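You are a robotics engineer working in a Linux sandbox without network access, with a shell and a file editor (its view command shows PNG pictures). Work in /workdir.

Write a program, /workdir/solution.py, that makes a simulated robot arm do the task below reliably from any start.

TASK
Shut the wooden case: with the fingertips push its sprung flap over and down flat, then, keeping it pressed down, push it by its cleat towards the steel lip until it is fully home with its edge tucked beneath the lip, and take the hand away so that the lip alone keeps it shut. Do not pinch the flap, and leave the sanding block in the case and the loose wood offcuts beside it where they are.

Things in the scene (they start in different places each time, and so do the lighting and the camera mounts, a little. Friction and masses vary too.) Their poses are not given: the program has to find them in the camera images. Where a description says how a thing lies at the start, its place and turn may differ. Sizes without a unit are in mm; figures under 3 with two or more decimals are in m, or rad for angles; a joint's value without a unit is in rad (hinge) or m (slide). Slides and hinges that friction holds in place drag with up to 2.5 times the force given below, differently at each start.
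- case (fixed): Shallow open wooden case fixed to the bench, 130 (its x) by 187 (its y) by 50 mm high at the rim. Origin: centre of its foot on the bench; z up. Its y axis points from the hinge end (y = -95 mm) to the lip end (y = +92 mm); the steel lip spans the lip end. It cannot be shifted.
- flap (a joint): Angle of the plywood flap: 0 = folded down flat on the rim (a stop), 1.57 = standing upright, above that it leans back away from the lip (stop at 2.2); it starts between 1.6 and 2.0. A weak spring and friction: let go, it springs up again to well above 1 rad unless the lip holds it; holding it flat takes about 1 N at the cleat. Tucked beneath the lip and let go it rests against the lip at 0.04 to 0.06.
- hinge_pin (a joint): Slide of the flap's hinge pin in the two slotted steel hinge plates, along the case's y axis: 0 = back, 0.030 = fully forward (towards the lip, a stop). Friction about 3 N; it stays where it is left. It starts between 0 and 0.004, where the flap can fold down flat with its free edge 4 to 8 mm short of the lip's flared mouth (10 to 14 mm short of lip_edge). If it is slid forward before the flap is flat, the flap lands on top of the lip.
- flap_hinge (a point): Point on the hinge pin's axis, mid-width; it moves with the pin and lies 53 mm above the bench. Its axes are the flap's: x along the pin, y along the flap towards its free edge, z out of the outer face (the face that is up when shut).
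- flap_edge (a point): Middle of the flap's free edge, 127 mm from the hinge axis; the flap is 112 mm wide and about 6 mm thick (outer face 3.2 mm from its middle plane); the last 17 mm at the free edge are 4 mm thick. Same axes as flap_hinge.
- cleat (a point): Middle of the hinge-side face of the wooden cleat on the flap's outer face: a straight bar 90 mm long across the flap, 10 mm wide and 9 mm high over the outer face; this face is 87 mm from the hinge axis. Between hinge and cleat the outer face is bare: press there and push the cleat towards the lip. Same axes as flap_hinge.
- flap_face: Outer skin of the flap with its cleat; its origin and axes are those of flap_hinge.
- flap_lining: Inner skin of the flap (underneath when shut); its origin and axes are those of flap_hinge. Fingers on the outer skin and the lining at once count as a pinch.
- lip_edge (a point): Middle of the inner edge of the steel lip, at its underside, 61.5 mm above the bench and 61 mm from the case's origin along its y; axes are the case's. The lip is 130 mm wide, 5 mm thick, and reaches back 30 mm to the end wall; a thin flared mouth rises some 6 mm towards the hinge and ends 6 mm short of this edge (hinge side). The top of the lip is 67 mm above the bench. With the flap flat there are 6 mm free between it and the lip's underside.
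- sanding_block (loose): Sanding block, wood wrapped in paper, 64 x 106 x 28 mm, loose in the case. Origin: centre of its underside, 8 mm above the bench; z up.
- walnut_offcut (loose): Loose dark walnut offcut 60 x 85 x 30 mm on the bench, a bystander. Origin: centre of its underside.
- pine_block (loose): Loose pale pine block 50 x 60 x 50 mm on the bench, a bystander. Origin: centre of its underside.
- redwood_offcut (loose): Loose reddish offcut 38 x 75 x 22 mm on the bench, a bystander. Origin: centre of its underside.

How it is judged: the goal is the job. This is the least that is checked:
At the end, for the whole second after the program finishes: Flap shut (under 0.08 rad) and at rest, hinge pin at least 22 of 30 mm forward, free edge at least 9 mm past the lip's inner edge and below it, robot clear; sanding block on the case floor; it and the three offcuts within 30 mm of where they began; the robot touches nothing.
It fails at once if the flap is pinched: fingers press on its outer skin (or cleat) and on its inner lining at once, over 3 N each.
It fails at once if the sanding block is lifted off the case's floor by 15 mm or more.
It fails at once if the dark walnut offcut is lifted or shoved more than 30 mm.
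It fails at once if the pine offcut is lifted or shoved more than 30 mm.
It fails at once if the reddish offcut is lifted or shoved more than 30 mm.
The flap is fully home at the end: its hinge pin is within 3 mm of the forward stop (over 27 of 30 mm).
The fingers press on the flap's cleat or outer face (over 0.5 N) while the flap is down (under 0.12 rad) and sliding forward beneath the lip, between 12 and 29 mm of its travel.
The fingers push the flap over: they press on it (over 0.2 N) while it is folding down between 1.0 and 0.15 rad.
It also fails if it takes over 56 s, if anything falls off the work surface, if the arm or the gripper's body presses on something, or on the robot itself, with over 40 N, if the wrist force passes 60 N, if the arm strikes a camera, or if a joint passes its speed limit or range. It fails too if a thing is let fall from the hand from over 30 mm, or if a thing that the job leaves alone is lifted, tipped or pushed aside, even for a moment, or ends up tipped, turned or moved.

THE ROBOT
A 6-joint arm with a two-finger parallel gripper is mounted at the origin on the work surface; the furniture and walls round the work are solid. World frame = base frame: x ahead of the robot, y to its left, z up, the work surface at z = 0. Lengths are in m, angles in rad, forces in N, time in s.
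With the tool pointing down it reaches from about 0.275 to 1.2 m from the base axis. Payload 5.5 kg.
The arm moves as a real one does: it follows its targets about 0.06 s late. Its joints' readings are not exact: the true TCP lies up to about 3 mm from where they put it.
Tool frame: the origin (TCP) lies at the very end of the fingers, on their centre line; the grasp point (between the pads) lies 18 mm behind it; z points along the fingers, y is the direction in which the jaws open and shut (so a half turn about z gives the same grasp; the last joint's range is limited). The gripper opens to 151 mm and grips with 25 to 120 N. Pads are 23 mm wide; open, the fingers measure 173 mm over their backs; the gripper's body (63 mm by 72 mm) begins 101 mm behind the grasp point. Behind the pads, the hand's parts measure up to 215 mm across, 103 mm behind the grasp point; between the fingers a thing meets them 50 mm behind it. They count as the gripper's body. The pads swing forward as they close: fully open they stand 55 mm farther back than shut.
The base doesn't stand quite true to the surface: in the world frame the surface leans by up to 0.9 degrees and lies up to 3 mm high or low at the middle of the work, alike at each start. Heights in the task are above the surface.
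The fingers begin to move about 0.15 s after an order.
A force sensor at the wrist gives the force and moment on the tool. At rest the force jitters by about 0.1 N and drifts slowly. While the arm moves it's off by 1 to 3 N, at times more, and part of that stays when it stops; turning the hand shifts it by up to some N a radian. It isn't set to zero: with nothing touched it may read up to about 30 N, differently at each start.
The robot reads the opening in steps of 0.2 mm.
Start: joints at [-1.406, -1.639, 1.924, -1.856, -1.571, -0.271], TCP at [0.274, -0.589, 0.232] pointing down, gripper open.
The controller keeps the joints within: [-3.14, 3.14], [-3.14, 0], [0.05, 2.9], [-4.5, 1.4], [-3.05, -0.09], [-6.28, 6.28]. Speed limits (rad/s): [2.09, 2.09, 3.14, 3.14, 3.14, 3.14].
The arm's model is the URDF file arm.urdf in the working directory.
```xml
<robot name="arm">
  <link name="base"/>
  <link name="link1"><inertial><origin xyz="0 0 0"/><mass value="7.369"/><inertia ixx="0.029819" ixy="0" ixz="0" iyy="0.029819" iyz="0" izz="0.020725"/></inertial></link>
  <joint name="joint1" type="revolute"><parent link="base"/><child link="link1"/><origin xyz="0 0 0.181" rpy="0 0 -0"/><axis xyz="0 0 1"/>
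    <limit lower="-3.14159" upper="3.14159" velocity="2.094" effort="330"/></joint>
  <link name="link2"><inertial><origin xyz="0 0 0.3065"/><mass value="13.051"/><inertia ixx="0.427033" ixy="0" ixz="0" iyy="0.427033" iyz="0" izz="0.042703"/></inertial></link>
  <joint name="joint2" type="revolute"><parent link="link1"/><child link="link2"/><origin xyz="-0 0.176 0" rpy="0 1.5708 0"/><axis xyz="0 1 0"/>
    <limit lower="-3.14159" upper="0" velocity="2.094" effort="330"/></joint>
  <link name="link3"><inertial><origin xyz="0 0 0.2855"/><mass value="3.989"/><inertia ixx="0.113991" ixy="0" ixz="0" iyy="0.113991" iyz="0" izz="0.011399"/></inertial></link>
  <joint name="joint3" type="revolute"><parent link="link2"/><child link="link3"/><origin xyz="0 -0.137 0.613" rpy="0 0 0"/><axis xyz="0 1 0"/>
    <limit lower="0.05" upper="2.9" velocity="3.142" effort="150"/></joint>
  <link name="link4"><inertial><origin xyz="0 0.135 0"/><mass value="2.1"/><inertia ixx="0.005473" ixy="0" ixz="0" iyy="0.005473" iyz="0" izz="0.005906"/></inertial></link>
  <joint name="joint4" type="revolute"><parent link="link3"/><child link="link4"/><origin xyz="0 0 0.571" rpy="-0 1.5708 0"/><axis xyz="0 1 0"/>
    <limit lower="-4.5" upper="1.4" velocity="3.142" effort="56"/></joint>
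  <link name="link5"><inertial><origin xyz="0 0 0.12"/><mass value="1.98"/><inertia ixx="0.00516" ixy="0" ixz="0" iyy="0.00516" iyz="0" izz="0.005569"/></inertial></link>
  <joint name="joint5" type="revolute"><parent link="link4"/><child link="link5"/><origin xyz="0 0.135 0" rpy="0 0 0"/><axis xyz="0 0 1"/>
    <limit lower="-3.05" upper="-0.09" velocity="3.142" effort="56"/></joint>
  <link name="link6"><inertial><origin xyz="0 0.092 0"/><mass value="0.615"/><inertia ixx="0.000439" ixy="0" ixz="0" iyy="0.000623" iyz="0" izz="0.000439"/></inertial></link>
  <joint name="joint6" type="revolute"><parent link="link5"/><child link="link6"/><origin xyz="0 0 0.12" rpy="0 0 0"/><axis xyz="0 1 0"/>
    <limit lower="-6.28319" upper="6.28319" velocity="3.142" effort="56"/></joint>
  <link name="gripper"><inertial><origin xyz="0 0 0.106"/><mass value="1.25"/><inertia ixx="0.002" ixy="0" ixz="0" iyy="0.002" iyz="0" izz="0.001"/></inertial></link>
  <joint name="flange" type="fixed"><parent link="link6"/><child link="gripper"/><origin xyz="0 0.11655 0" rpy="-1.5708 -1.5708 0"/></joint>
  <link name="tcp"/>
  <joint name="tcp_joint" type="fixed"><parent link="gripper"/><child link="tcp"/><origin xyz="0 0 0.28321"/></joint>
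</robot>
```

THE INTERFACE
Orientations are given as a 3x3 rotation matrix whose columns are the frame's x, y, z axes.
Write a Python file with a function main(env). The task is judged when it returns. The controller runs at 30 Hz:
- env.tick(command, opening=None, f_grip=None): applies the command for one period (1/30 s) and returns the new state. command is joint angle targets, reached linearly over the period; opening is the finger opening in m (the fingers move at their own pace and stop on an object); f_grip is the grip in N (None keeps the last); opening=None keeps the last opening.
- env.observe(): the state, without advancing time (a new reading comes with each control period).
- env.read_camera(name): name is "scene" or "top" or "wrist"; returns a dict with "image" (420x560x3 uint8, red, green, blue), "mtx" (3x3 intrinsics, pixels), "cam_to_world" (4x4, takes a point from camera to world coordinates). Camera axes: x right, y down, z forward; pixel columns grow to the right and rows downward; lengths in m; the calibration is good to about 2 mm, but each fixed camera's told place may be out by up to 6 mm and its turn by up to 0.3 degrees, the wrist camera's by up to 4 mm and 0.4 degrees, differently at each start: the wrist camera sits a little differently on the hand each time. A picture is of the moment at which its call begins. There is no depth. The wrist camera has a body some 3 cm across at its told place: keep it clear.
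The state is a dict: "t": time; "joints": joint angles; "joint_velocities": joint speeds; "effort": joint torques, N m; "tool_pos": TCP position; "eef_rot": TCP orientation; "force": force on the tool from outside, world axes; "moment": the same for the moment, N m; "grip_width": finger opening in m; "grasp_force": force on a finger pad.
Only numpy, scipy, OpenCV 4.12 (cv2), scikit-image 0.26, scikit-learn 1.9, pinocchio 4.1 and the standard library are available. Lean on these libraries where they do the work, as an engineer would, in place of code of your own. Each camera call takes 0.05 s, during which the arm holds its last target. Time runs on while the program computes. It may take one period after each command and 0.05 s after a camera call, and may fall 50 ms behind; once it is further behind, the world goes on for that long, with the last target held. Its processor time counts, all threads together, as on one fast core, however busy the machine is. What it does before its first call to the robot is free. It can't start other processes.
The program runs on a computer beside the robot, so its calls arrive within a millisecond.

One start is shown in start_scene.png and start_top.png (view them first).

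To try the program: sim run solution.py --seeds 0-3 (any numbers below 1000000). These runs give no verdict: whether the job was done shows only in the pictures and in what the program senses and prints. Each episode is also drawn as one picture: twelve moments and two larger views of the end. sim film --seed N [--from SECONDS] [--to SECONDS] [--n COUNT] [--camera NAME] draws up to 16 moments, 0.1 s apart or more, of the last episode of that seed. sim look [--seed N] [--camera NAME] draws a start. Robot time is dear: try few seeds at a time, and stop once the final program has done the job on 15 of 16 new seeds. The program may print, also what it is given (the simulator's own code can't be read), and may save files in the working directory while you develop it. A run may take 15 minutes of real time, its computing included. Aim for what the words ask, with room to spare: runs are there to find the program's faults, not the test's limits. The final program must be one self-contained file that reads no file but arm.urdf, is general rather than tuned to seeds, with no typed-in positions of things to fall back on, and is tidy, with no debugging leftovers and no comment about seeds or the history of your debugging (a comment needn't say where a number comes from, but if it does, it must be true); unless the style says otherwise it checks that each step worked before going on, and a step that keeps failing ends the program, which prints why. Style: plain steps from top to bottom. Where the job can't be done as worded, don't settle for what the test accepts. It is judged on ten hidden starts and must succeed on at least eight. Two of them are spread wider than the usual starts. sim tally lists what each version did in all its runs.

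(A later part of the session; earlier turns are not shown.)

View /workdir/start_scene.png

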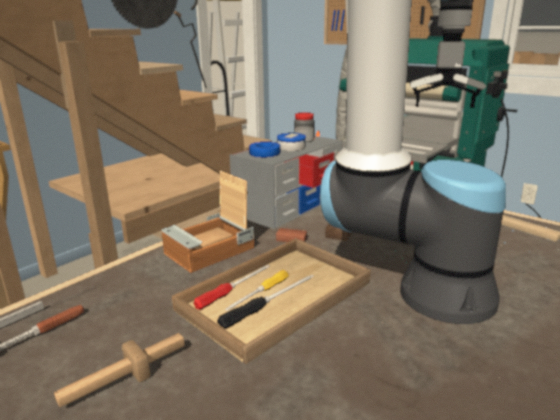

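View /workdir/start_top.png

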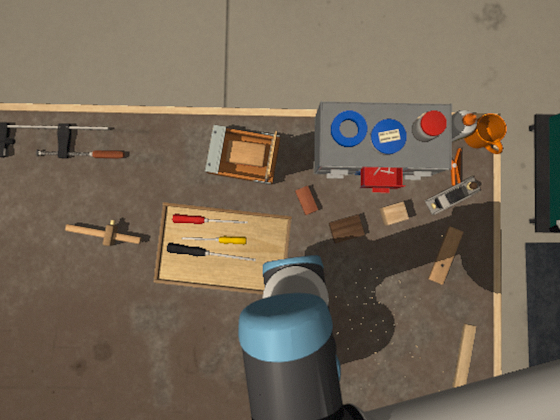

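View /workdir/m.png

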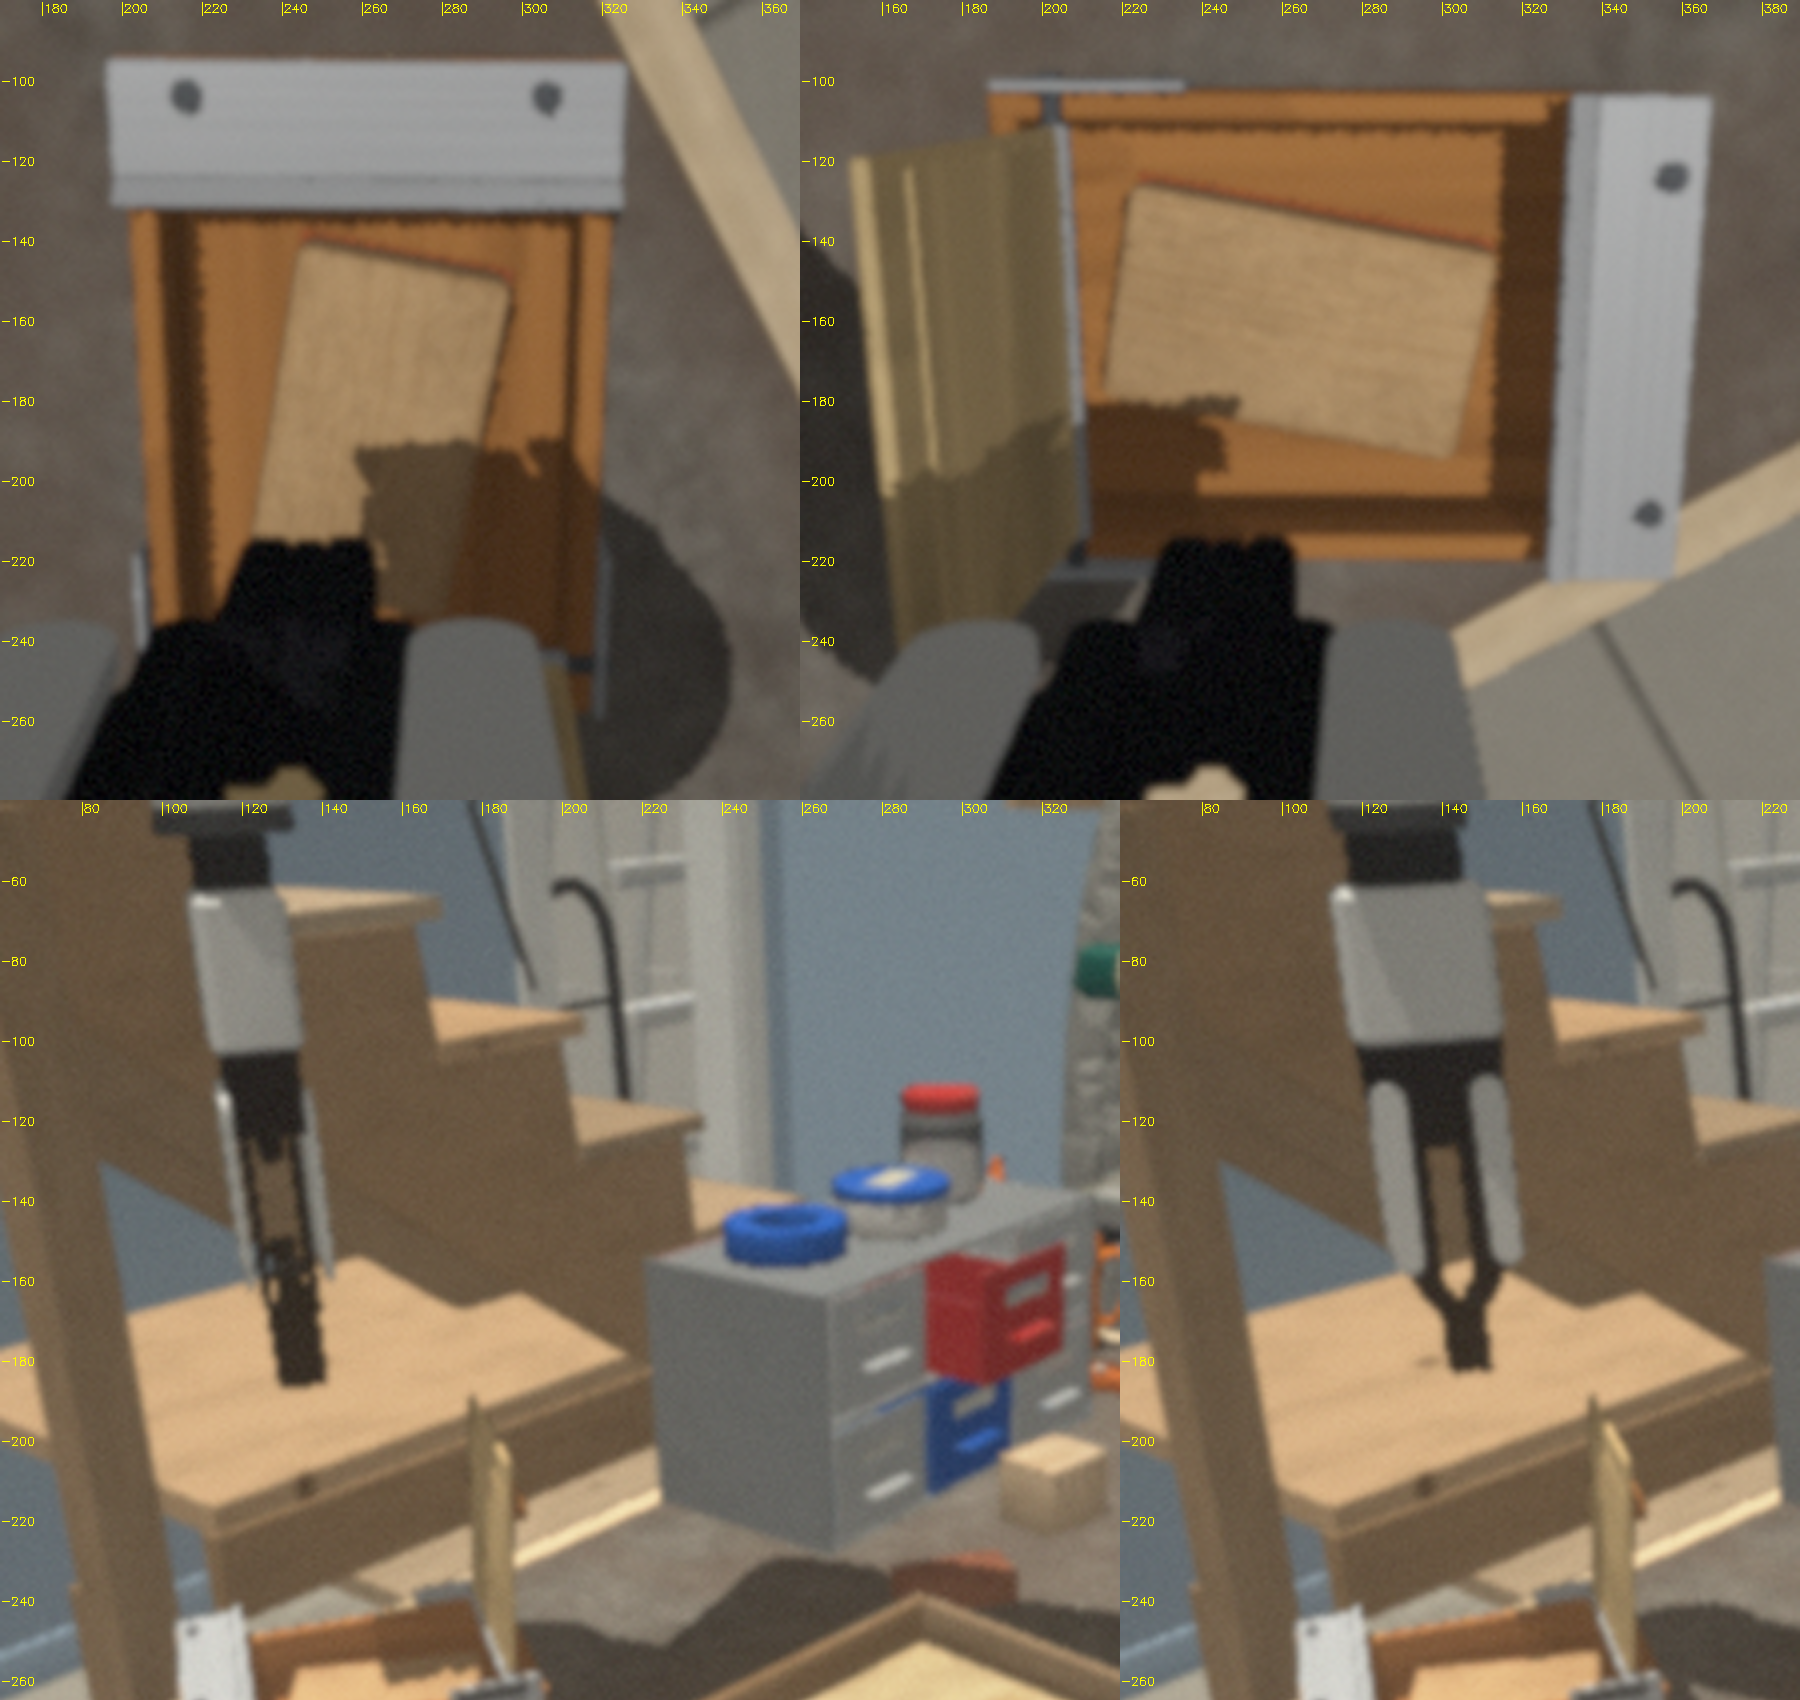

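```bash
cd /workdir; cat > dev/m2.py <<'E'
import pickle,cv2,numpy as np
np.set_printoptions(precision=4,suppress=True)
o=pickle.load(open('data/p1.pkl','rb'))
def ray(i,u,v):
    T=o[i]['cam_to_world'];d=T[:3,:3]@np.linalg.solve(o[i]['mtx'],[u,v,1]);return T[:3,3],d/np.linalg.norm(d)
def pl(i,u,v,z):
    c,d=ray(i,u,v);return c+d*(z-c[2])/d[2]
def tri(*a):
    A=0;b=0
    for x in a:
        c,d=ray(*x);P=np.eye(3)-np.outer(d,d);A=A+P;b=b+P@c
    return np.linalg.solve(A,b)
print('cab foot',pl(4,267,227,0),pl(4,224,215,0),'top',tri((4,267,164),(0,321,178)))
for n,p in dict(a=(195.8,94.3),b=(325.6,95.2),c=(197.2,131.3),d=(325,132.5),s1=(215.8,103.6),s2=(306,104)).items(): print(n,pl(3,*p,.067))
for n,p in dict(a=(367.2,103.9),b=(357.3,224.5),c=(332,103.2),d=(326,224.6),s1=(357,124),s2=(351.3,208.2)).items(): print(n,pl(5,*p,.067))
print('pin',pl(5,201.7,106,.053),pl(5,208.5,217.5,.053))
print('edge', tri((5,154,119),(4,186,204)))
E
python3 dev/m2.py
```

```text
cab foot [ 0.4921 -0.034   0.    ] [ 0.6474 -0.0239  0.    ] top [ 0.4834 -0.0271  0.1841]
a [0.5356 0.4296 0.067 ]
b [0.6471 0.3642 0.067 ]
c [0.5164 0.3989 0.067 ]
d [0.6295 0.3321 0.067 ]
s1 [0.5479 0.4122 0.067 ]
s2 [0.6261 0.3666 0.067 ]
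a [0.5441 0.4293 0.067 ]
b [0.6555 0.3638 0.067 ]
c [0.5258 0.3991 0.067 ]
d [0.6381 0.3334 0.067 ]
s1 [0.5567 0.4118 0.067 ]
s2 [0.6349 0.3665 0.067 ]
pin [0.4617 0.2816 0.053 ] [0.5682 0.2193 0.053 ]
edge [0.4592 0.2688 0.175 ]
```

```bash
cd /workdir; time (for s in $(seq 100 147); do f=$(sim look --seed $s --camera top | awk '{print $2}'); cp $f data/top_$s.png; done)
cat > solution.py <<'E'
"""Shut the wooden case: fold its flap down with the fingertips and slide it under the lip.

Lengths are in m. The case frame has its origin under the middle of the case, y towards the
lip and z up. The fingers stay shut and point down, so they act as one blunt pusher.
"""
import cv2
import numpy as np
import pinocchio as pin
from scipy.optimize import minimize

DT = 1 / 30

# The case, in its own frame.
HALF_WIDTH = 0.065
RIM_Z = 0.050
BACK_Y = -0.095
LIP_Y = (0.055, 0.091)      # from the flared mouth to the end wall
LIP_Z = 0.067
HINGE_Y = -0.080            # with the pin right back
HINGE_Z = 0.053
PIN_TRAVEL = 0.030

# The flap: distances along it from the hinge, and out of its middle plane.
FLAP_LENGTH = 0.127
FLAP_HALF_WIDTH = 0.056
FACE = 0.0032
CLEAT_ALONG = (0.087, 0.097)
CLEAT_TOP = FACE + 0.009
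CLEAT_HALF_WIDTH = 0.045

# The hand and the way it works.
PAD_HALF_WIDTH = 0.0115
TRAVEL_Z = 0.36             # fingertip height for crossing the bench
LOOK_Z = 0.26               # fingertip height for wrist pictures
UPRIGHT_REACH = 0.078       # fingertips' distance from the hinge on the standing flap
FLAT_REACH = 0.073          # the same on the folded flap
ENTRY_GAP = 0.008           # room left behind the flap on the way down
BUMP_FORCE = 10.0           # ends a move that should meet little or nothing
SEAT_FORCE = 6.0            # shows that the flap lies on the rim
HOME_FORCE = 20.0           # shows that the pin is at its stop
ATTEMPTS = 2


class StepFailed(Exception):
    """A step did not have its effect."""


# ---------------------------------------------------------------- geometry

def to_world(case, points):
    """Case-frame points in the world; case is (x, y, z, yaw)."""
    return np.asarray(points) @ pin.rpy.rpyToMatrix(0, 0, case[3]).T + case[:3]


def to_case(case, point):
    return (point - case[:3]) @ pin.rpy.rpyToMatrix(0, 0, case[3])


def on_flap(angle, along, out, x=0.0, slide=0.0):
    """A point of the flap, in the case frame."""
    c, s = np.cos(angle), np.sin(angle)
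    return np.array([x, HINGE_Y + slide + along * c - out * s, HINGE_Z + along * s + out * c])


def pointing_down(heading):
    """Tool orientation with the fingers down and the tool's x axis at this heading."""
    return pin.rpy.rpyToMatrix(np.pi, 0, heading)


# ---------------------------------------------------------------- vision

class Picture:
    """A camera picture, turned into the colour measures that tell the materials apart."""

    def __init__(self, env, name):
        shot = env.read_camera(name)
        self.pose = np.asarray(shot["cam_to_world"])
        self.mtx = np.asarray(shot["mtx"])
        self.projection = self.mtx @ np.linalg.inv(self.pose)[:3]
        rgb = cv2.GaussianBlur(shot["image"].astype(np.float32), (0, 0), 0.7) + 8
        red, green, blue = cv2.split(np.log(rgb))
        self.steel = blue               # steel is the brightest in blue
        self.orange = red - blue        # the case's wood
        self.yellow = green - blue      # the flap's plywood

    def project(self, points):
        h = points @ self.projection[:, :3].T + self.projection[:, 3]
        return h[..., :2] / h[..., 2:]

    def step_across(self, channel, start, end, width=1.5):
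        """How much higher a channel is left of a world line than right of it, seen from above."""
        a, b = self.project(np.array([start, end]))
        left = np.array([b[1] - a[1], a[0] - b[0]]) / (np.linalg.norm(b - a) + 1e-9)
        line = a + np.linspace(0.08, 0.92, 24)[:, None] * (b - a)
        pixels = np.float32([line + width * left, line - width * left])
        values = cv2.remap(channel, pixels, None, cv2.INTER_LINEAR, borderMode=cv2.BORDER_REPLICATE)
        return float(np.clip(values[0] - values[1], -0.6, 0.6).mean())


def match_case(picture, centre, reach, cell, yaws):
    """Best match of a grey bar beside an orange box in a plan view. Returns (case, score)."""
    axis = np.arange(-reach, reach, cell)
    xs, ys = np.meshgrid(centre[0] + axis, centre[1] + axis)
    pixels = np.float32(picture.project(np.dstack([xs, ys, np.full_like(xs, 0.06)])))
    orange, steel = (cv2.remap(channel, pixels, None, cv2.INTER_LINEAR, borderMode=cv2.BORDER_REPLICATE)
                     for channel in (np.minimum(picture.orange, 1.0), picture.steel))

    half = int(0.13 / cell)
    u, v = np.meshgrid(*[np.arange(-half, half + 1) * cell] * 2)

    def contrast(plan, high, low):
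        return cv2.filter2D(plan, -1, np.float32(high / high.sum() - low / low.sum()))

    best_case, best_score = None, -np.inf
    for yaw in yaws:
        x = np.abs(u * np.cos(yaw) + v * np.sin(yaw))
        y = v * np.cos(yaw) - u * np.sin(yaw)
        lip = (x < HALF_WIDTH) & (y > LIP_Y[0]) & (y < LIP_Y[1])
        box = (x < HALF_WIDTH) & (y > HINGE_Y + 0.02) & (y < LIP_Y[0])
        near = (x < HALF_WIDTH + 0.016) & (y > HINGE_Y + 0.02) & (y < LIP_Y[1] + 0.016)
        cues = [contrast(steel, lip, near & ~lip & (y > LIP_Y[0] - 0.016)),
                contrast(orange, box, near & ~box & (y < LIP_Y[0])),
                contrast(orange, box, lip)]
        score = np.cbrt(np.prod(np.maximum(cues, 0), axis=0))
        at = np.unravel_index(score.argmax(), score.shape)
        if score[at] > best_score:
            best_case, best_score = np.array([xs[at], ys[at], 0.0, yaw]), float(score[at])
    return best_case, best_score


def fit_case(picture, guess):
    """Fit the outline of the lip and the side walls in a wrist picture. Returns (case, score)."""
    rough, _ = match_case(picture, guess, 0.17, 0.003, guess[3] + np.radians(np.arange(-9, 10, 3)))
    w, (mouth, end) = HALF_WIDTH, LIP_Y
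    lip = [(w, mouth, LIP_Z), (w, end, LIP_Z), (-w, end, LIP_Z), (-w, mouth, LIP_Z)]
    walls = [(w, -0.04, RIM_Z), (w, mouth, RIM_Z), (-w, mouth, RIM_Z), (-w, -0.04, RIM_Z)]
    unit = np.array([0.003, 0.003, 0.005, 0.03])

    def misfit(change, width):
        case = rough + change * unit
        p, q = to_world(case, lip), to_world(case, walls)
        steps = [picture.step_across(picture.steel, p[i - 1], p[i], width) for i in range(4)]
        steps += [picture.step_across(picture.orange, q[i], q[i + 1], width) for i in (0, 2)]
        return -np.mean(steps)

    change = np.zeros(4)
    for width in (4.0, 2.0, 1.0):
        fit = minimize(misfit, change, args=(width,), method="Nelder-Mead",
                       options={"initial_simplex": change + np.eye(5, 4, -1) * width / 4,
                                "xatol": 0.03, "fatol": 0.002})
        change = fit.x
    return rough + change * unit, -fit.fun


def flap_outline_score(picture, case, angle, slide=0.002):
    """How well the sides and the free edge of a standing flap match the picture."""
    w = FLAP_HALF_WIDTH
    p = to_world(case, [on_flap(angle, along, FACE, x, slide) for x, along in
                        [(-w, 0.05), (-w, FLAP_LENGTH), (w, FLAP_LENGTH), (w, 0.05)]])
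    steps = [picture.step_across(picture.yellow, p[i], p[i + 1]) for i in range(3)]
    return float(np.dot(steps, [0.2, 0.6, 0.2]))
E
cat > dev/t1.py <<'E'
import sys;sys.path.insert(0,'.')
from solution import *
import pickle,glob,time
np.set_printoptions(precision=4,suppress=True)
class E:
    def __init__(s,d):s.d=d
    def read_camera(s,n):return s.d
o=pickle.load(open('data/p1.pkl','rb'))
def draw(im,P,c):
    p=P.project(to_world(c,[(-.065,-.095,.05),(.065,-.095,.05),(.065,.091,.067),(-.065,.091,.067),(-.065,.055,.067),(.065,.055,.067)]))
    cv2.polylines(im,[np.int32(p.round())],False,(0,255,0))
if __name__=='__main__':
  ims=[]
  for f in sorted(glob.glob('data/top_*.png')):
    im=cv2.imread(f);d=dict(o[0]);d['image']=im[...,::-1].copy();P=Picture(E(d),'top');t=time.process_time()
    c,s=match_case(P,P.pose[:2,3],0.7,0.006,np.radians(np.arange(0,360,6)));print(f,c,round(s,2),'hinge',to_world(c,[0,-.08,0])[:2],round(time.process_time()-t,2))
    draw(im,P,c);ims.append(im[85:225,125:345])
  cv2.imwrite('m.png',np.vstack([np.hstack(ims[8*r:8*r+8]) for r in range(6)]))
  P=Picture(E(o[0]),'top');g,s=match_case(P,P.pose[:2,3],0.7,0.006,np.radians(np.arange(0,360,6)));print(g,s)
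  for i in (1,3,5,9):
    P=Picture(E(o[i]),'w');t=time.process_time();c,s=fit_case(P,g);A=np.arange(1,2.2,.01);sc=[flap_outline_score(P,c,a) for a in A];print(c,s,A[np.argmax(sc)],max(sc),time.process_time()-t)
E
python3 dev/t1.py
```

View /workdir/m.png

```text
data/top_100.png [0.5456 0.287  0.     5.7596] 0.62 hinge [0.5056 0.2177] 0.89
data/top_101.png [0.5576 0.371  0.     0.    ] 0.67 hinge [0.5576 0.291 ] 0.83
data/top_102.png [0.5636 0.323  0.     6.0737] 0.7 hinge [0.547  0.2447] 0.89
data/top_103.png [0.5576 0.203  0.     0.3142] 0.66 hinge [0.5823 0.1269] 0.81
data/top_104.png [0.5696 0.353  0.     5.8643] 0.67 hinge [0.5371 0.2799] 0.87
data/top_105.png [0.5336 0.317  0.     0.    ] 0.74 hinge [0.5336 0.237 ] 0.87
data/top_106.png [0.5456 0.317  0.     6.1785] 0.72 hinge [0.5373 0.2374] 0.83
data/top_107.png [0.5156 0.209  0.     0.2094] 0.75 hinge [0.5323 0.1307] 0.83
data/top_108.png [0.5996 0.197  0.     6.0737] 0.67 hinge [0.583  0.1187] 0.84
data/top_109.png [0.5636 0.299  0.     6.0737] 0.73 hinge [0.547  0.2207] 0.84
data/top_110.png [0.5216 0.215  0.     0.    ] 0.68 hinge [0.5216 0.135 ] 0.82
data/top_111.png [0.5336 0.227  0.     0.2094] 0.64 hinge [0.5503 0.1487] 0.79
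data/top_112.png [0.5156 0.311  0.     5.7596] 0.69 hinge [0.4756 0.2417] 0.82
data/top_113.png [0.5816 0.221  0.     0.    ] 0.67 hinge [0.5816 0.141 ] 0.8
data/top_114.png [0.5396 0.269  0.     0.2094] 0.7 hinge [0.5563 0.1907] 0.89
data/top_115.png [0.5756 0.173  0.     0.3142] 0.69 hinge [0.6003 0.0969] 0.79
data/top_116.png [0.5696 0.365  0.     0.4189] 0.61 hinge [0.6022 0.2919] 0.8
data/top_117.png [0.5876 0.317  0.     6.0737] 0.73 hinge [0.571  0.2387] 0.8
data/top_118.png [0.5276 0.407  0.     5.969 ] 0.71 hinge [0.5029 0.3309] 0.81
data/top_119.png [0.5696 0.251  0.     5.8643] 0.68 hinge [0.5371 0.1779] 0.82
data/top_120.png [0.5516 0.299  0.     0.1047] 0.7 hinge [0.56   0.2194] 0.8
data/top_121.png [0.5816 0.227  0.     0.1047] 0.51 hinge [0.59   0.1474] 0.8
data/top_122.png [0.5456 0.221  0.     5.969 ] 0.64 hinge [0.5209 0.1449] 0.81
data/top_123.png [0.5636 0.293  0.     5.8643] 0.7 hinge [0.5311 0.2199] 0.82
data/top_124.png [0.5396 0.275  0.     0.2094] 0.68 hinge [0.5563 0.1967] 0.82
data/top_125.png [0.5816 0.347  0.     5.8643] 0.64 hinge [0.5491 0.2739] 0.85
data/top_126.png [0.5696 0.317  0.     0.5236] 0.72 hinge [0.6096 0.2477] 0.85
data/top_127.png [0.5876 0.215  0.     0.4189] 0.69 hinge [0.6202 0.1419] 0.84
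data/top_128.png [0.5156 0.257  0.     6.1785] 0.69 hinge [0.5073 0.1774] 0.85
data/top_129.png [0.5156 0.209  0.     0.3142] 0.7 hinge [0.5403 0.1329] 0.83
data/top_130.png [0.5096 0.227  0.     6.1785] 0.75 hinge [0.5013 0.1474] 0.83
data/top_131.png [0.5876 0.227  0.     5.8643] 0.71 hinge [0.5551 0.1539] 0.78
data/top_132.png [0.5936 0.299  0.     0.3142] 0.64 hinge [0.6183 0.2229] 0.81
data/top_133.png [0.5096 0.341  0.     0.1047] 0.66 hinge [0.518  0.2614] 0.78
data/top_134.png [0.5216 0.335  0.     0.2094] 0.64 hinge [0.5383 0.2567] 0.78
data/top_135.png [0.5636 0.281  0.     0.4189] 0.62 hinge [0.5962 0.2079] 0.79
data/top_136.png [0.5456 0.275  0.     6.0737] 0.69 hinge [0.529  0.1967] 0.79
data/top_137.png [0.5756 0.227  0.     0.1047] 0.74 hinge [0.584  0.1474] 0.77
data/top_138.png [0.5216 0.299  0.     0.4189] 0.61 hinge [0.5542 0.2259] 0.77
data/top_139.png [0.5276 0.227  0.     5.7596] 0.66 hinge [0.4876 0.1577] 0.76
data/top_140.png [0.5756 0.227  0.     5.969 ] 0.65 hinge [0.5509 0.1509] 0.79
data/top_141.png [0.5576 0.269  0.     5.8643] 0.66 hinge [0.5251 0.1959] 0.78
data/top_142.png [0.5216 0.197  0.     0.4189] 0.68 hinge [0.5542 0.1239] 0.79
data/top_143.png [0.5996 0.317  0.     0.2094] 0.6 hinge [0.6163 0.2387] 0.8
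data/top_144.png [0.5636 0.215  0.     5.8643] 0.64 hinge [0.5311 0.1419] 0.93
data/top_145.png [0.5336 0.221  0.     5.969 ] 0.68 hinge [0.5089 0.1449] 0.79
data/top_146.png [0.5516 0.377  0.     6.0737] 0.6 hinge [0.535  0.2987] 0.82
data/top_147.png [0.5096 0.263  0.     0.    ] 0.7 hinge [0.5096 0.183 ] 0.84
[0.5516 0.323  0.     5.7596] 0.7276443243026733
[0.547  0.3164 0.002  5.7521] 0.43044817944367725 1.2600000000000002 0.17514463998377322 0.10075855200000206
[0.5456 0.3182 0.0014 5.7527] 0.4239383538564046 1.6300000000000006 0.05641512597212568 0.08548122199999852
[0.554  0.3191 0.0003 5.7543] 0.3704828967650731 1.3200000000000003 0.15367605090141295 0.08502942900000221
[ 0.5536  0.3179 -0.0011  5.7586] 0.3504848989347617 1.9200000000000008 0.16839348226785658 0.08989569800000652

real	1m46.272s
user	0m1.504s
sys	0m0.405s
```

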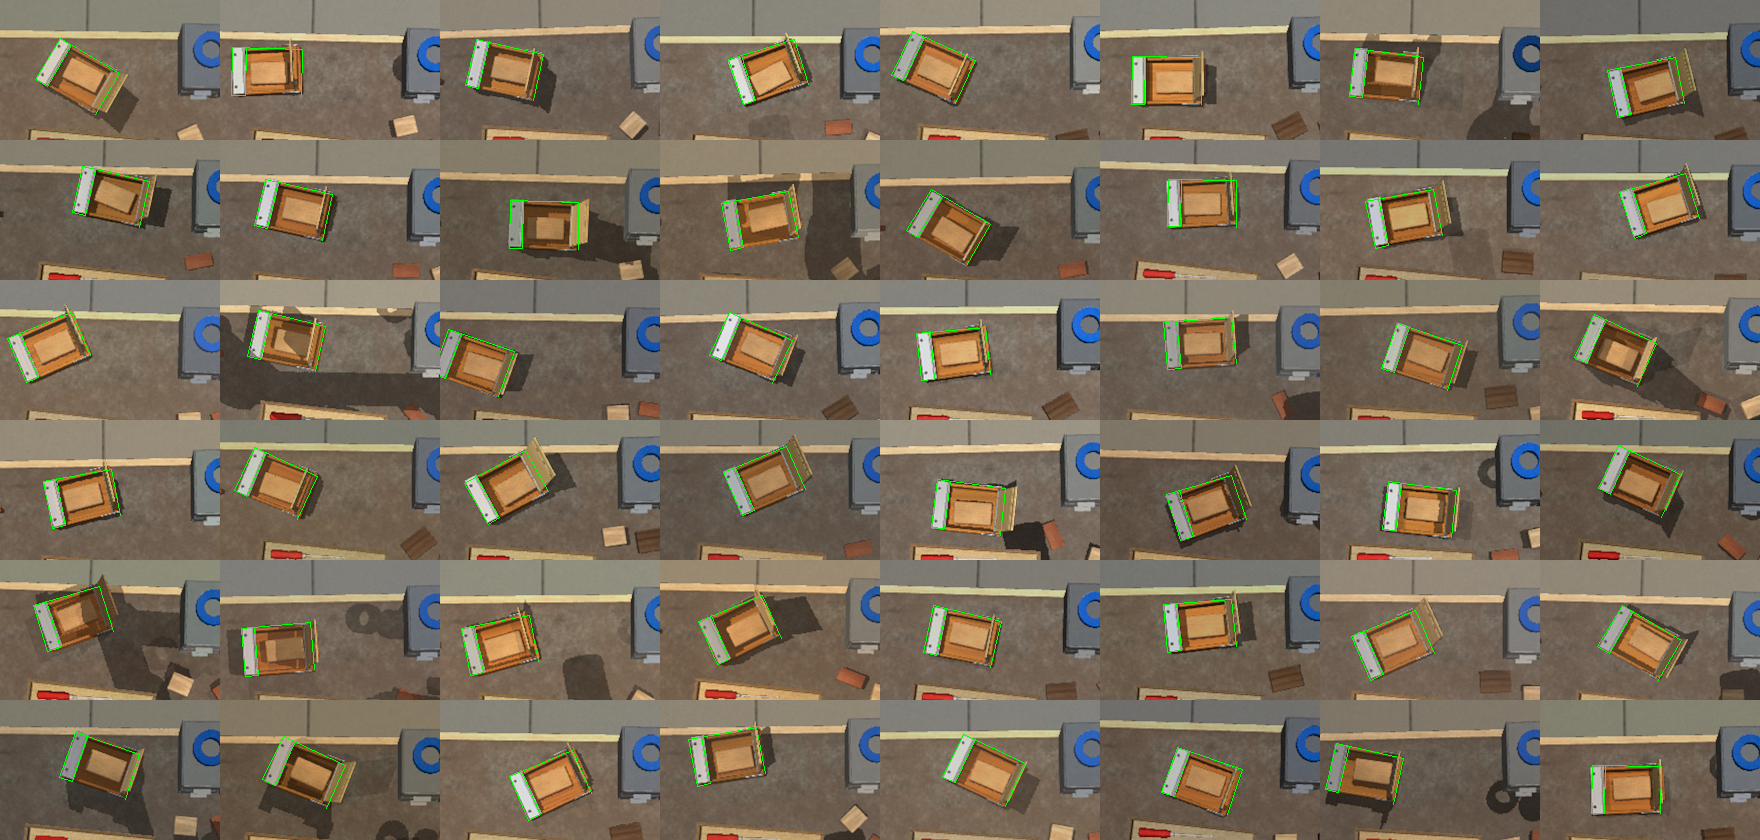

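```bash
cd /workdir; python3 - <<'E'
s=open('solution.py').read()
s=s[:s.index('def flap_outline_score')]
s=s.replace("ENTRY_GAP = 0.008 ","ENTRY_GAP = 0.010 ").replace("CLEAT_HALF_WIDTH = 0.045\n","CLEAT_HALF_WIDTH = 0.045\nMOST_LEAN = 2.0             # the flap's largest angle at the start, rad\n")
s+='''# ---------------------------------------------------------------- arm

class Arm:
    """Cartesian moves with the fingers shut, and the force felt since the last tare."""

    def __init__(self, env):
        self.env = env
        self.model = pin.buildModelFromUrdf("arm.urdf")
        self.data = self.model.createData()
        self.tcp = self.model.getFrameId("tcp")
        self.state = env.observe()
        self.q = np.array(self.state["joints"])
        self.pos = np.array(self.state["tool_pos"])
        rot = np.asarray(self.state["eef_rot"])
        self.heading = np.arctan2(rot[1, 0], rot[0, 0])
        self.zero = np.array(self.state["force"])

    @property
    def force(self):
        return self.state["force"] - self.zero

    def step(self, pos, heading):
        """Command one pose for one period."""
        q, rot = self.q.copy(), pointing_down(heading)
        for _ in range(10):
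            jacobian = pin.computeFrameJacobian(self.model, self.data, q, self.tcp, pin.LOCAL_WORLD_ALIGNED)
            pose = pin.updateFramePlacement(self.model, self.data, self.tcp)
            error = np.r_[pos - pose.translation, pin.log3(rot @ pose.rotation.T)]
            if np.linalg.norm(error) < 1e-6:
                break
            q += np.linalg.solve(jacobian, error)
        if (np.any(q < self.model.lowerPositionLimit) or np.any(q > self.model.upperPositionLimit)
                or np.any(np.abs(q - self.q) > 0.9 * DT * self.model.velocityLimit)):
            raise StepFailed("the move is beyond the arm's limits")
        self.q, self.pos, self.heading = q, np.array(pos), heading
        self.state = self.env.tick(q, opening=0.0, f_grip=40)

    def wait(self, seconds):
        """Hold still; returns the mean force reading."""
        readings = []
        for _ in range(round(seconds / DT)):
            self.step(self.pos, self.heading)
            readings.append(self.state["force"])
        return np.mean(readings, axis=0)

    def tare(self):
        self.wait(0.3)
        self.zero = self.wait(0.2)

    def follow(self, points, speed, heading=None, limit=np.inf):
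        """Move smoothly through the points. Stops and returns False if the force passes the limit."""
        path = np.vstack([self.pos, points])
        along = np.r_[0, np.cumsum(np.linalg.norm(np.diff(path, axis=0), axis=1))]
        start = self.heading
        turn = 0.0 if heading is None else heading - start
        ticks = int(max(along[-1] / speed, abs(turn) / 1.3, 0.4) / DT)
        for share in 0.5 - 0.5 * np.cos(np.linspace(0, np.pi, ticks + 1)[1:]):
            pos = [np.interp(share * along[-1], along, column) for column in path.T]
            self.step(pos, start + share * turn)
            if np.linalg.norm(self.force) > limit:
                return False
        return True

    def creep(self, direction, distance, speed, until):
        """Move at a steady speed until the condition holds; False if it never does."""
        for _ in range(int(distance / (speed * DT))):
            if until():
                return True
            self.step(self.pos + np.asarray(direction) * speed * DT, self.heading)
        return until()


# ---------------------------------------------------------------- steps

UP = np.array([0.0, 0.0, 1.0])


def find_case(env):
    """Rough pose of the case from the overhead camera."""
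    for _ in range(ATTEMPTS):
        picture = Picture(env, "top")
        case, score = match_case(picture, picture.pose[:2, 3], 0.7, 0.006, np.radians(np.arange(-180, 180, 6)))
        if score > 0.3:
            return case
    raise StepFailed("the case is not in the overhead picture")


def look_at_case(env, arm, case, heading):
    """Hold the wrist camera over the case and fit its outline. Returns (picture, case)."""
    for back in np.linspace(0.055, 0.070, ATTEMPTS):
        spot = [case[0] - back * np.cos(heading), case[1] - back * np.sin(heading), LOOK_Z]
        arm.follow([spot], 0.2, heading)
        arm.wait(0.3)
        picture = Picture(env, "wrist")
        seen, score = fit_case(picture, case)
        print("fit", seen, score)
        if score > 0.15 and np.linalg.norm(seen[:3] - case[:3]) < 0.04:
            return picture, seen
    raise StepFailed("the wrist camera cannot make out the case")


def measure_case(env, arm, rough):
    """Pose of the case from two opposite views, whose errors of camera mounting cancel."""
    arm.follow([[*arm.pos[:2], TRAVEL_Z]], 0.2)
    arm.follow([[*rough[:2], TRAVEL_Z]], 0.35, rough[3])
    _, first = look_at_case(env, arm, rough, rough[3])
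    _, second = look_at_case(env, arm, first, first[3] + np.pi)
    if np.linalg.norm(first[:2] - second[:2]) > 0.025 or abs(first[3] - second[3]) > 0.06:
        raise StepFailed("the two wrist views of the case disagree")
    return (first + second) / 2


def fingertips_at(case, corner):
    """TCP position that puts the fingertips' leading edge at this case-frame point."""
    return to_world(case, np.asarray(corner) - [0, PAD_HALF_WIDTH, 0])


def fold_flap(arm, case):
    """Go down behind the flap and sweep it over, on an arc about its hinge, until it lies on the rim."""
    behind = on_flap(MOST_LEAN, FLAP_LENGTH, FACE)[1] - ENTRY_GAP
    arm.follow([fingertips_at(case, [0, behind, LOOK_Z])], 0.2, case[3] + np.pi / 2)
    arm.tare()
    if not arm.follow([fingertips_at(case, [0, behind, HINGE_Z + UPRIGHT_REACH])], 0.07, limit=BUMP_FORCE):
        raise StepFailed("the fingers met something on the way down behind the flap")

    angles = np.linspace(np.pi / 2, 0.16, 30)
    reaches = np.linspace(UPRIGHT_REACH, FLAT_REACH, 30)
    arc = [on_flap(angle, reach, FACE) for angle, reach in zip(angles, reaches)]
    if not arm.follow(fingertips_at(case, arc), 0.04, limit=BUMP_FORCE):
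        raise StepFailed("the flap was blocked while folding")

    arm.tare()
    seated = arm.creep(-UP, 0.022, 0.006, lambda: arm.force[2] > SEAT_FORCE)
    arm.wait(0.3)
    arm.creep(UP, 0.003, 0.002, lambda: arm.force[2] < 2)
    height = to_case(case, arm.pos)[2] - (HINGE_Z + FACE)
    print("seat", height)
    if not seated or abs(height) > 0.008:
        raise StepFailed("the flap is not lying flat under the fingertips")


def slide_home(arm, case):
    """Push the cleat towards the lip, holding the flap down, until the pin meets its stop."""
    forward = to_world(case, [0, 1, 0]) - case[:3]
    home = fingertips_at(case, on_flap(0, CLEAT_ALONG[0], FACE, slide=PIN_TRAVEL))

    def short_by():
        return (home - arm.pos) @ forward

    stopped = arm.creep(forward, short_by() + 0.008, 0.008, lambda: -arm.force @ forward > HOME_FORCE)
    arm.wait(0.2)
    arm.creep(-forward, 0.004, 0.004, lambda: -arm.force @ forward < 3)
    print("home", stopped, short_by())
    if not stopped or short_by() > 0.007:
        raise StepFailed("the flap did not slide to its stop")
    arm.follow([arm.pos + 0.015 * UP - 0.003 * forward], 0.02)


def main(env):
    arm = Arm(env)
    try:
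        case = measure_case(env, arm, find_case(env))
        fold_flap(arm, case)
        slide_home(arm, case)
        arm.follow([[*arm.pos[:2], LOOK_Z]], 0.15)
        look_at_case(env, arm, case, arm.heading)
    except StepFailed as why:
        print("Stopped:", why)
'''
open('solution.py','w').write(s)
E
cat > dev/wrap.py <<'E'

import pickle as _p, time as _t
_main=main
class _Env:
    def __init__(s,e): s.e=e; s.log=[]; s.pics=[]
    def observe(s): return s.e.observe()
    def tick(s,*a,**k):
        r=s.e.tick(*a,**k); s.log.append(r); return r
    def read_camera(s,n):
        r=s.e.read_camera(n); s.pics.append((n,r)); return r
def main(env):
    np.set_printoptions(precision=4,suppress=True)
    e=_Env(env)
    try: _main(e)
    finally:
        f='data/run_%d.pkl'%(_t.time()*10); print(f); _p.dump((e.log,e.pics),open(f,'wb'))
E
cat solution.py dev/wrap.py > dev/d.py; sim run dev/d.py --seeds 0
```

```text
seed 0: ran (30.17 s, 1.0 s of it while the program computed)
  peaks (forces smoothed over 0.04 s; joint_speed as a share of its limit): {'wrist_N': 22.7, 'joint_speed': 0.67}
  printed:
    fit [ 0.5455  0.327   0.002  -0.5237] 0.41543134053548175
    fit [ 0.5542  0.3184  0.0007 -0.5301] 0.3916533291339874
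    seat -0.0012773102770248443
    home True 0.0010422265747469797
    fit [ 0.5457  0.3187  0.0011 -0.5286] 0.387673020362854
    data/run_17992199960.pkl
seed 0 drawn, picture: /workdir/pics/film_3_0.png
1 run
```

```bash
cd /workdir; cat > dev/pl.py <<'E'
import pickle,sys,numpy as np,cv2,glob
np.set_printoptions(precision=1,suppress=True,linewidth=150)
f=sys.argv[1];log,pics=pickle.load(open(f,'rb'))
t0=float(sys.argv[2]);k=int(sys.argv[3])
L=[s for s in log if s['t']>t0];R=L[len(L)//2]['eef_rot'];B=np.array([R[:,0],R[:,1],[0,0,1]])
for s in L[::k]: print('%.2f'%s['t'],B@(s['tool_pos']-L[0]['tool_pos']*[1,1,0])*1000,B@(s['force']-L[0]['force']),s['grip_width'])
cv2.imwrite('m.png',np.hstack([p['image'][...,::-1] for n,p in pics if n=='wrist']))
E
python3 dev/pl.py data/run_17992199960.pkl 12.5 4; sim film --seed 0 --from 14 --to 28 --n 16 --camera scene
```

View /workdir/pics/film_3_0.png

View /workdir/m.png

```text
12.53 [ -0.1   0.  132.3] [0. 0. 0.] 0.0
12.67 [  5.9   0.  132.3] [-1.2  0.1 -0.4] 0.0
12.80 [ 12.4   0.  132.3] [-0.3  0.1 -0.2] 0.0
12.93 [ 19.4   0.  132.3] [-1.   0.3 -0.2] 0.0
13.07 [ 26.8   0.  132.3] [-1.1  0.5  0.6] 0.0
13.20 [ 34.6   0.  132.4] [-1.5  0.2  0.9] 0.0
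13.33 [ 42.7   0.1 132.3] [-1.6 -0.   0.5] 0.0
13.47 [ 51.    0.1 131.7] [-1.3 -0.4  0.7] 0.0
13.60 [ 59.2   0.1 130.1] [-1.4  0.3  0.2] 0.0
13.73 [ 67.3   0.1 127.6] [-1.   0.4  0.5] 0.0
13.87 [ 74.9   0.1 124.3] [-1.3 -0.2  0.9] 0.0
14.00 [ 82.1   0.1 120.2] [-0.7 -0.   1. ] 0.0
14.13 [ 88.6   0.  115.4] [-1.   0.1  0.4] 0.0
14.27 [ 94.5   0.1 110.5] [-1.3  0.1  1.3] 0.0
14.40 [ 99.4   0.1 105. ] [-0.9  1.   1.2] 0.0
14.53 [103.6   0.1  99.5] [-0.1  0.5  1.8] 0.0
14.67 [107.    0.2  94.1] [-0.2  0.4  1.4] 0.0
14.80 [109.7   0.1  88.9] [-0.2  0.4  1.5] 0.0
14.93 [111.7   0.2  84.1] [-0.   0.5  1.1] 0.0
15.07 [113.3   0.2  79.9] [0.2 0.1 1.6] 0.0
15.20 [114.3   0.1  76.3] [-0.   0.4  1.6] 0.0
15.33 [115.    0.2  73.4] [0.5 0.3 1.2] 0.0
15.47 [115.5   0.1  71.3] [0.3 0.4 1.2] 0.0
15.60 [115.7   0.2  69.9] [0.  0.7 1.4] 0.0
15.73 [115.8   0.2  69.4] [0.7 0.6 1.3] 0.0
15.87 [115.8   0.1  69.3] [0.6 0.5 1.2] 0.0
16.00 [115.8   0.2  69.4] [0.6 0.8 1.2] 0.0
16.13 [115.8   0.2  69.4] [0.4 0.5 1.2] 0.0
16.27 [115.8   0.2  69.2] [0.3 0.7 1.6] 0.0
16.40 [115.8   0.2  68.5] [0.2 0.2 1.3] 0.0
16.53 [115.8   0.2  67.7] [0.5 0.3 1.5] 0.0
16.67 [115.8   0.2  66.9] [0.9 0.3 1.4] 0.0
16.80 [115.8   0.2  66.1] [0.8 0.4 1.3] 0.0
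16.93 [115.8   0.2  65.3] [0.8 0.8 1.3] 0.0
17.07 [115.8   0.2  64.5] [0.5 0.6 1.3] 0.0
17.20 [115.8   0.2  63.7] [0.6 0.6 1.4] 0.0
17.33 [115.9   0.2  62.9] [0.7 0.4 1.2] 0.0
17.47 [115.8   0.2  62.1] [0.4 0.7 1.3] 0.0
17.60 [115.8   0.2  61.3] [0.4 0.4 0.8] 0.0
17.73 [115.9   0.2  60.5] [0.7 0.1 0.8] 0.0
17.87 [115.9   0.2  59.7] [0.7 0.2 1.2] 0.0
18.00 [115.9   0.2  58.9] [1.1 0.2 1.4] 0.0
18.13 [115.9   0.1  58. ] [1.  0.3 1.6] 0.0
18.27 [115.9   0.2  57.3] [1.1 0.3 1.2] 0.0
18.40 [115.9   0.2  56.5] [0.9 0.5 2.8] 0.0
18.53 [115.9   0.4  56. ] [-1.7 -1.1  9.4] 0.0
18.67 [116.    0.4  55.9] [-2.3 -1.6  9.8] 0.0
18.80 [116.    0.4  56. ] [-2.1 -1.4  9.3] 0.0
18.93 [116.    0.4  56.1] [-1.5 -0.9  7.9] 0.0
19.07 [116.    0.3  56.2] [-0.8 -0.5  5.9] 0.0
19.20 [115.9   0.3  56.4] [0.  0.2 4. ] 0.0
19.33 [116.    0.2  56.6] [-1.5  0.2  2.4] 0.0
19.47 [116.5   0.1  56.4] [-6.1  0.2  5. ] 0.0
19.60 [117.5   0.2  56.4] [-5.1  0.6  4.8] -0.0
19.73 [118.6   0.2  56.4] [-5.2  0.4  5.1] -0.0
19.87 [119.7   0.2  56.3] [-5.5  0.4  4.4] -0.0
20.00 [120.8   0.2  56.4] [-4.8  0.3  4.4] -0.0
20.13 [121.8   0.2  56.4] [-4.7  0.2  4.3] -0.0
20.27 [122.9   0.2  56.4] [-4.6  0.3  3.9] -0.0
20.40 [124.    0.1  56.3] [-4.8  0.2  3.9] -0.0
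20.53 [125.1   0.1  56.3] [-4.3  0.7  3.6] -0.0
20.67 [126.1   0.1  56.3] [-4.   0.6  3.3] -0.0
20.80 [127.2   0.1  56.3] [-4.2  0.5  3.4] -0.0
20.93 [128.3   0.1  56.3] [-4.2  0.3  2.9] -0.0
21.07 [129.3   0.1  56.3] [-4.   0.3  3.2] -0.0
21.20 [130.5   0.2  56.4] [-3.8  0.1  3.4] -0.0
21.33 [131.5   0.1  56.3] [-3.5  0.4  3.1] -0.0
21.47 [132.6   0.1  56.3] [-3.7 -0.   2.8] -0.0
21.60 [133.3   0.   56.1] [-7.9  0.6  4.4] 0.0
21.73 [134.3   0.1  56.2] [-7.8  0.3  4. ] 0.0
21.87 [135.4   0.1  56.2] [-7.7  0.5  4.6] 0.0
22.00 [136.5   0.1  56.2] [-7.9  0.   4.5] 0.0
22.13 [137.5   0.1  56.2] [-8.   0.3  4.2] 0.0
22.27 [138.6   0.1  56.2] [-7.9  0.2  4.3] 0.0
22.40 [139.6   0.1  56.1] [-7.8  0.1  4.1] 0.0
22.53 [140.6   0.1  56.1] [-7.8  0.5  4.1] 0.0
22.67 [141.8   0.1  56.2] [-8.4  0.4  4.1] 0.0
22.80 [142.8   0.1  56.1] [-7.7  0.5  3.8] 0.0
22.93 [143.8   0.1  56.1] [-7.7  0.2  4. ] 0.0
23.07 [145.    0.1  56.2] [-8.5  0.4  4.3] 0.0
23.20 [146.    0.1  56.2] [-8.2  0.2  4. ] 0.0
23.33 [147.1   0.1  56.2] [-8.   0.5  4. ] 0.0
23.47 [148.2   0.1  56.2] [-8.3  0.6  3.9] 0.0
23.60 [149.1   0.   56.1] [-8.   0.8  4. ] 0.0
23.73 [150.2   0.1  56.1] [-8.5  0.6  4. ] 0.0
23.87 [151.3   0.1  56.1] [-8.3  0.5  3.8] 0.0
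24.00 [152.4   0.1  56.1] [-8.4  0.5  3.6] 0.0
24.13 [153.5   0.1  56.1] [-8.   0.9  3.5] 0.0
24.27 [154.6   0.1  56.1] [-8.1  1.   3.8] 0.0
24.40 [155.6   0.1  56.1] [-8.3  1.1  3.7] 0.0
24.53 [156.7   0.1  56.1] [-8.4  0.8  4. ] 0.0
24.67 [157.8   0.1  56.1] [-8.1  0.4  3.8] 0.0
24.80 [158.8   0.1  56.1] [-7.8  0.2  3.9] 0.0
24.93 [159.8   0.1  56.1] [-8.   0.3  3.7] 0.0
25.07 [160.6   0.1  56. ] [-14.    1.    5.2] 0.0
25.20 [160.8  -0.   55.6] [-21.5   1.2   7.7] 0.0
25.33 [160.9   0.   55.6] [-21.7   1.1   7.9] 0.0
25.47 [160.7   0.   55.6] [-19.6   1.3   7.4] 0.0
25.60 [160.6   0.1  55.8] [-15.9   1.4   6.1] 0.0
25.73 [160.4   0.1  55.9] [-11.7   1.1   5.2] 0.0
25.87 [160.3   0.1  56.1] [-7.6  0.9  3.7] 0.0
26.00 [160.1   0.2  56.3] [-3.7  0.9  2.7] 0.0
26.13 [160.    0.2  56.5] [-0.9  0.7  1.1] 0.0
26.27 [159.7   0.1  57.8] [-0.3  0.4  0. ] 0.0
26.40 [159.1   0.   61.1] [-1.1  0.5 -0.2] 0.0
26.53 [158.1  -0.   65.2] [-0.5  0.3 -0.4] 0.0
26.67 [157.4   0.1  69. ] [-0.5  0.2 -0.2] 0.0
26.80 [157.1   0.1  71.1] [-1.1  0.4 -0.2] 0.0
26.93 [156.8  -0.1  73.3] [-0.3  0.3 -1.7] 0.0
27.07 [156.7  -0.3  84.7] [-0.3  0.9 -1.6] 0.0
27.20 [156.8  -0.1 105.6] [-1.3 -0.3 -0.8] 0.0
27.33 [156.8  -0.1 133.4] [ 0.1  0.2 -1.5] 0.0
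27.47 [156.9   0.  164.9] [-0.2 -0.4  0.4] 0.0
27.60 [157.    0.1 196.3] [-0.3 -0.1  0.4] 0.0
27.73 [157.1   0.2 224.5] [-0.8  0.3  0.1] -0.0
27.87 [157.1   0.3 245.7] [-1.2  0.4  0.8] 0.0
28.00 [157.1   0.2 257.9] [-0.5  0.3  1. ] 0.0
28.13 [153.5   0.2 260.3] [ 4.  -0.  -0.1] 0.0
28.27 [124.6   0.1 259.9] [-0.2 -0.9 -0.8] 0.0
28.40 [ 89.7  -0.  260. ] [-4.3 -0.   0.5] 0.0
28.53 [ 80.3   0.1 260.2] [-0.9  0.5 -0.1] -0.0
28.67 [ 80.3   0.1 260. ] [-0.3  0.6 -0.5] -0.0
picture: /workdir/pics/part_0_0.png
```

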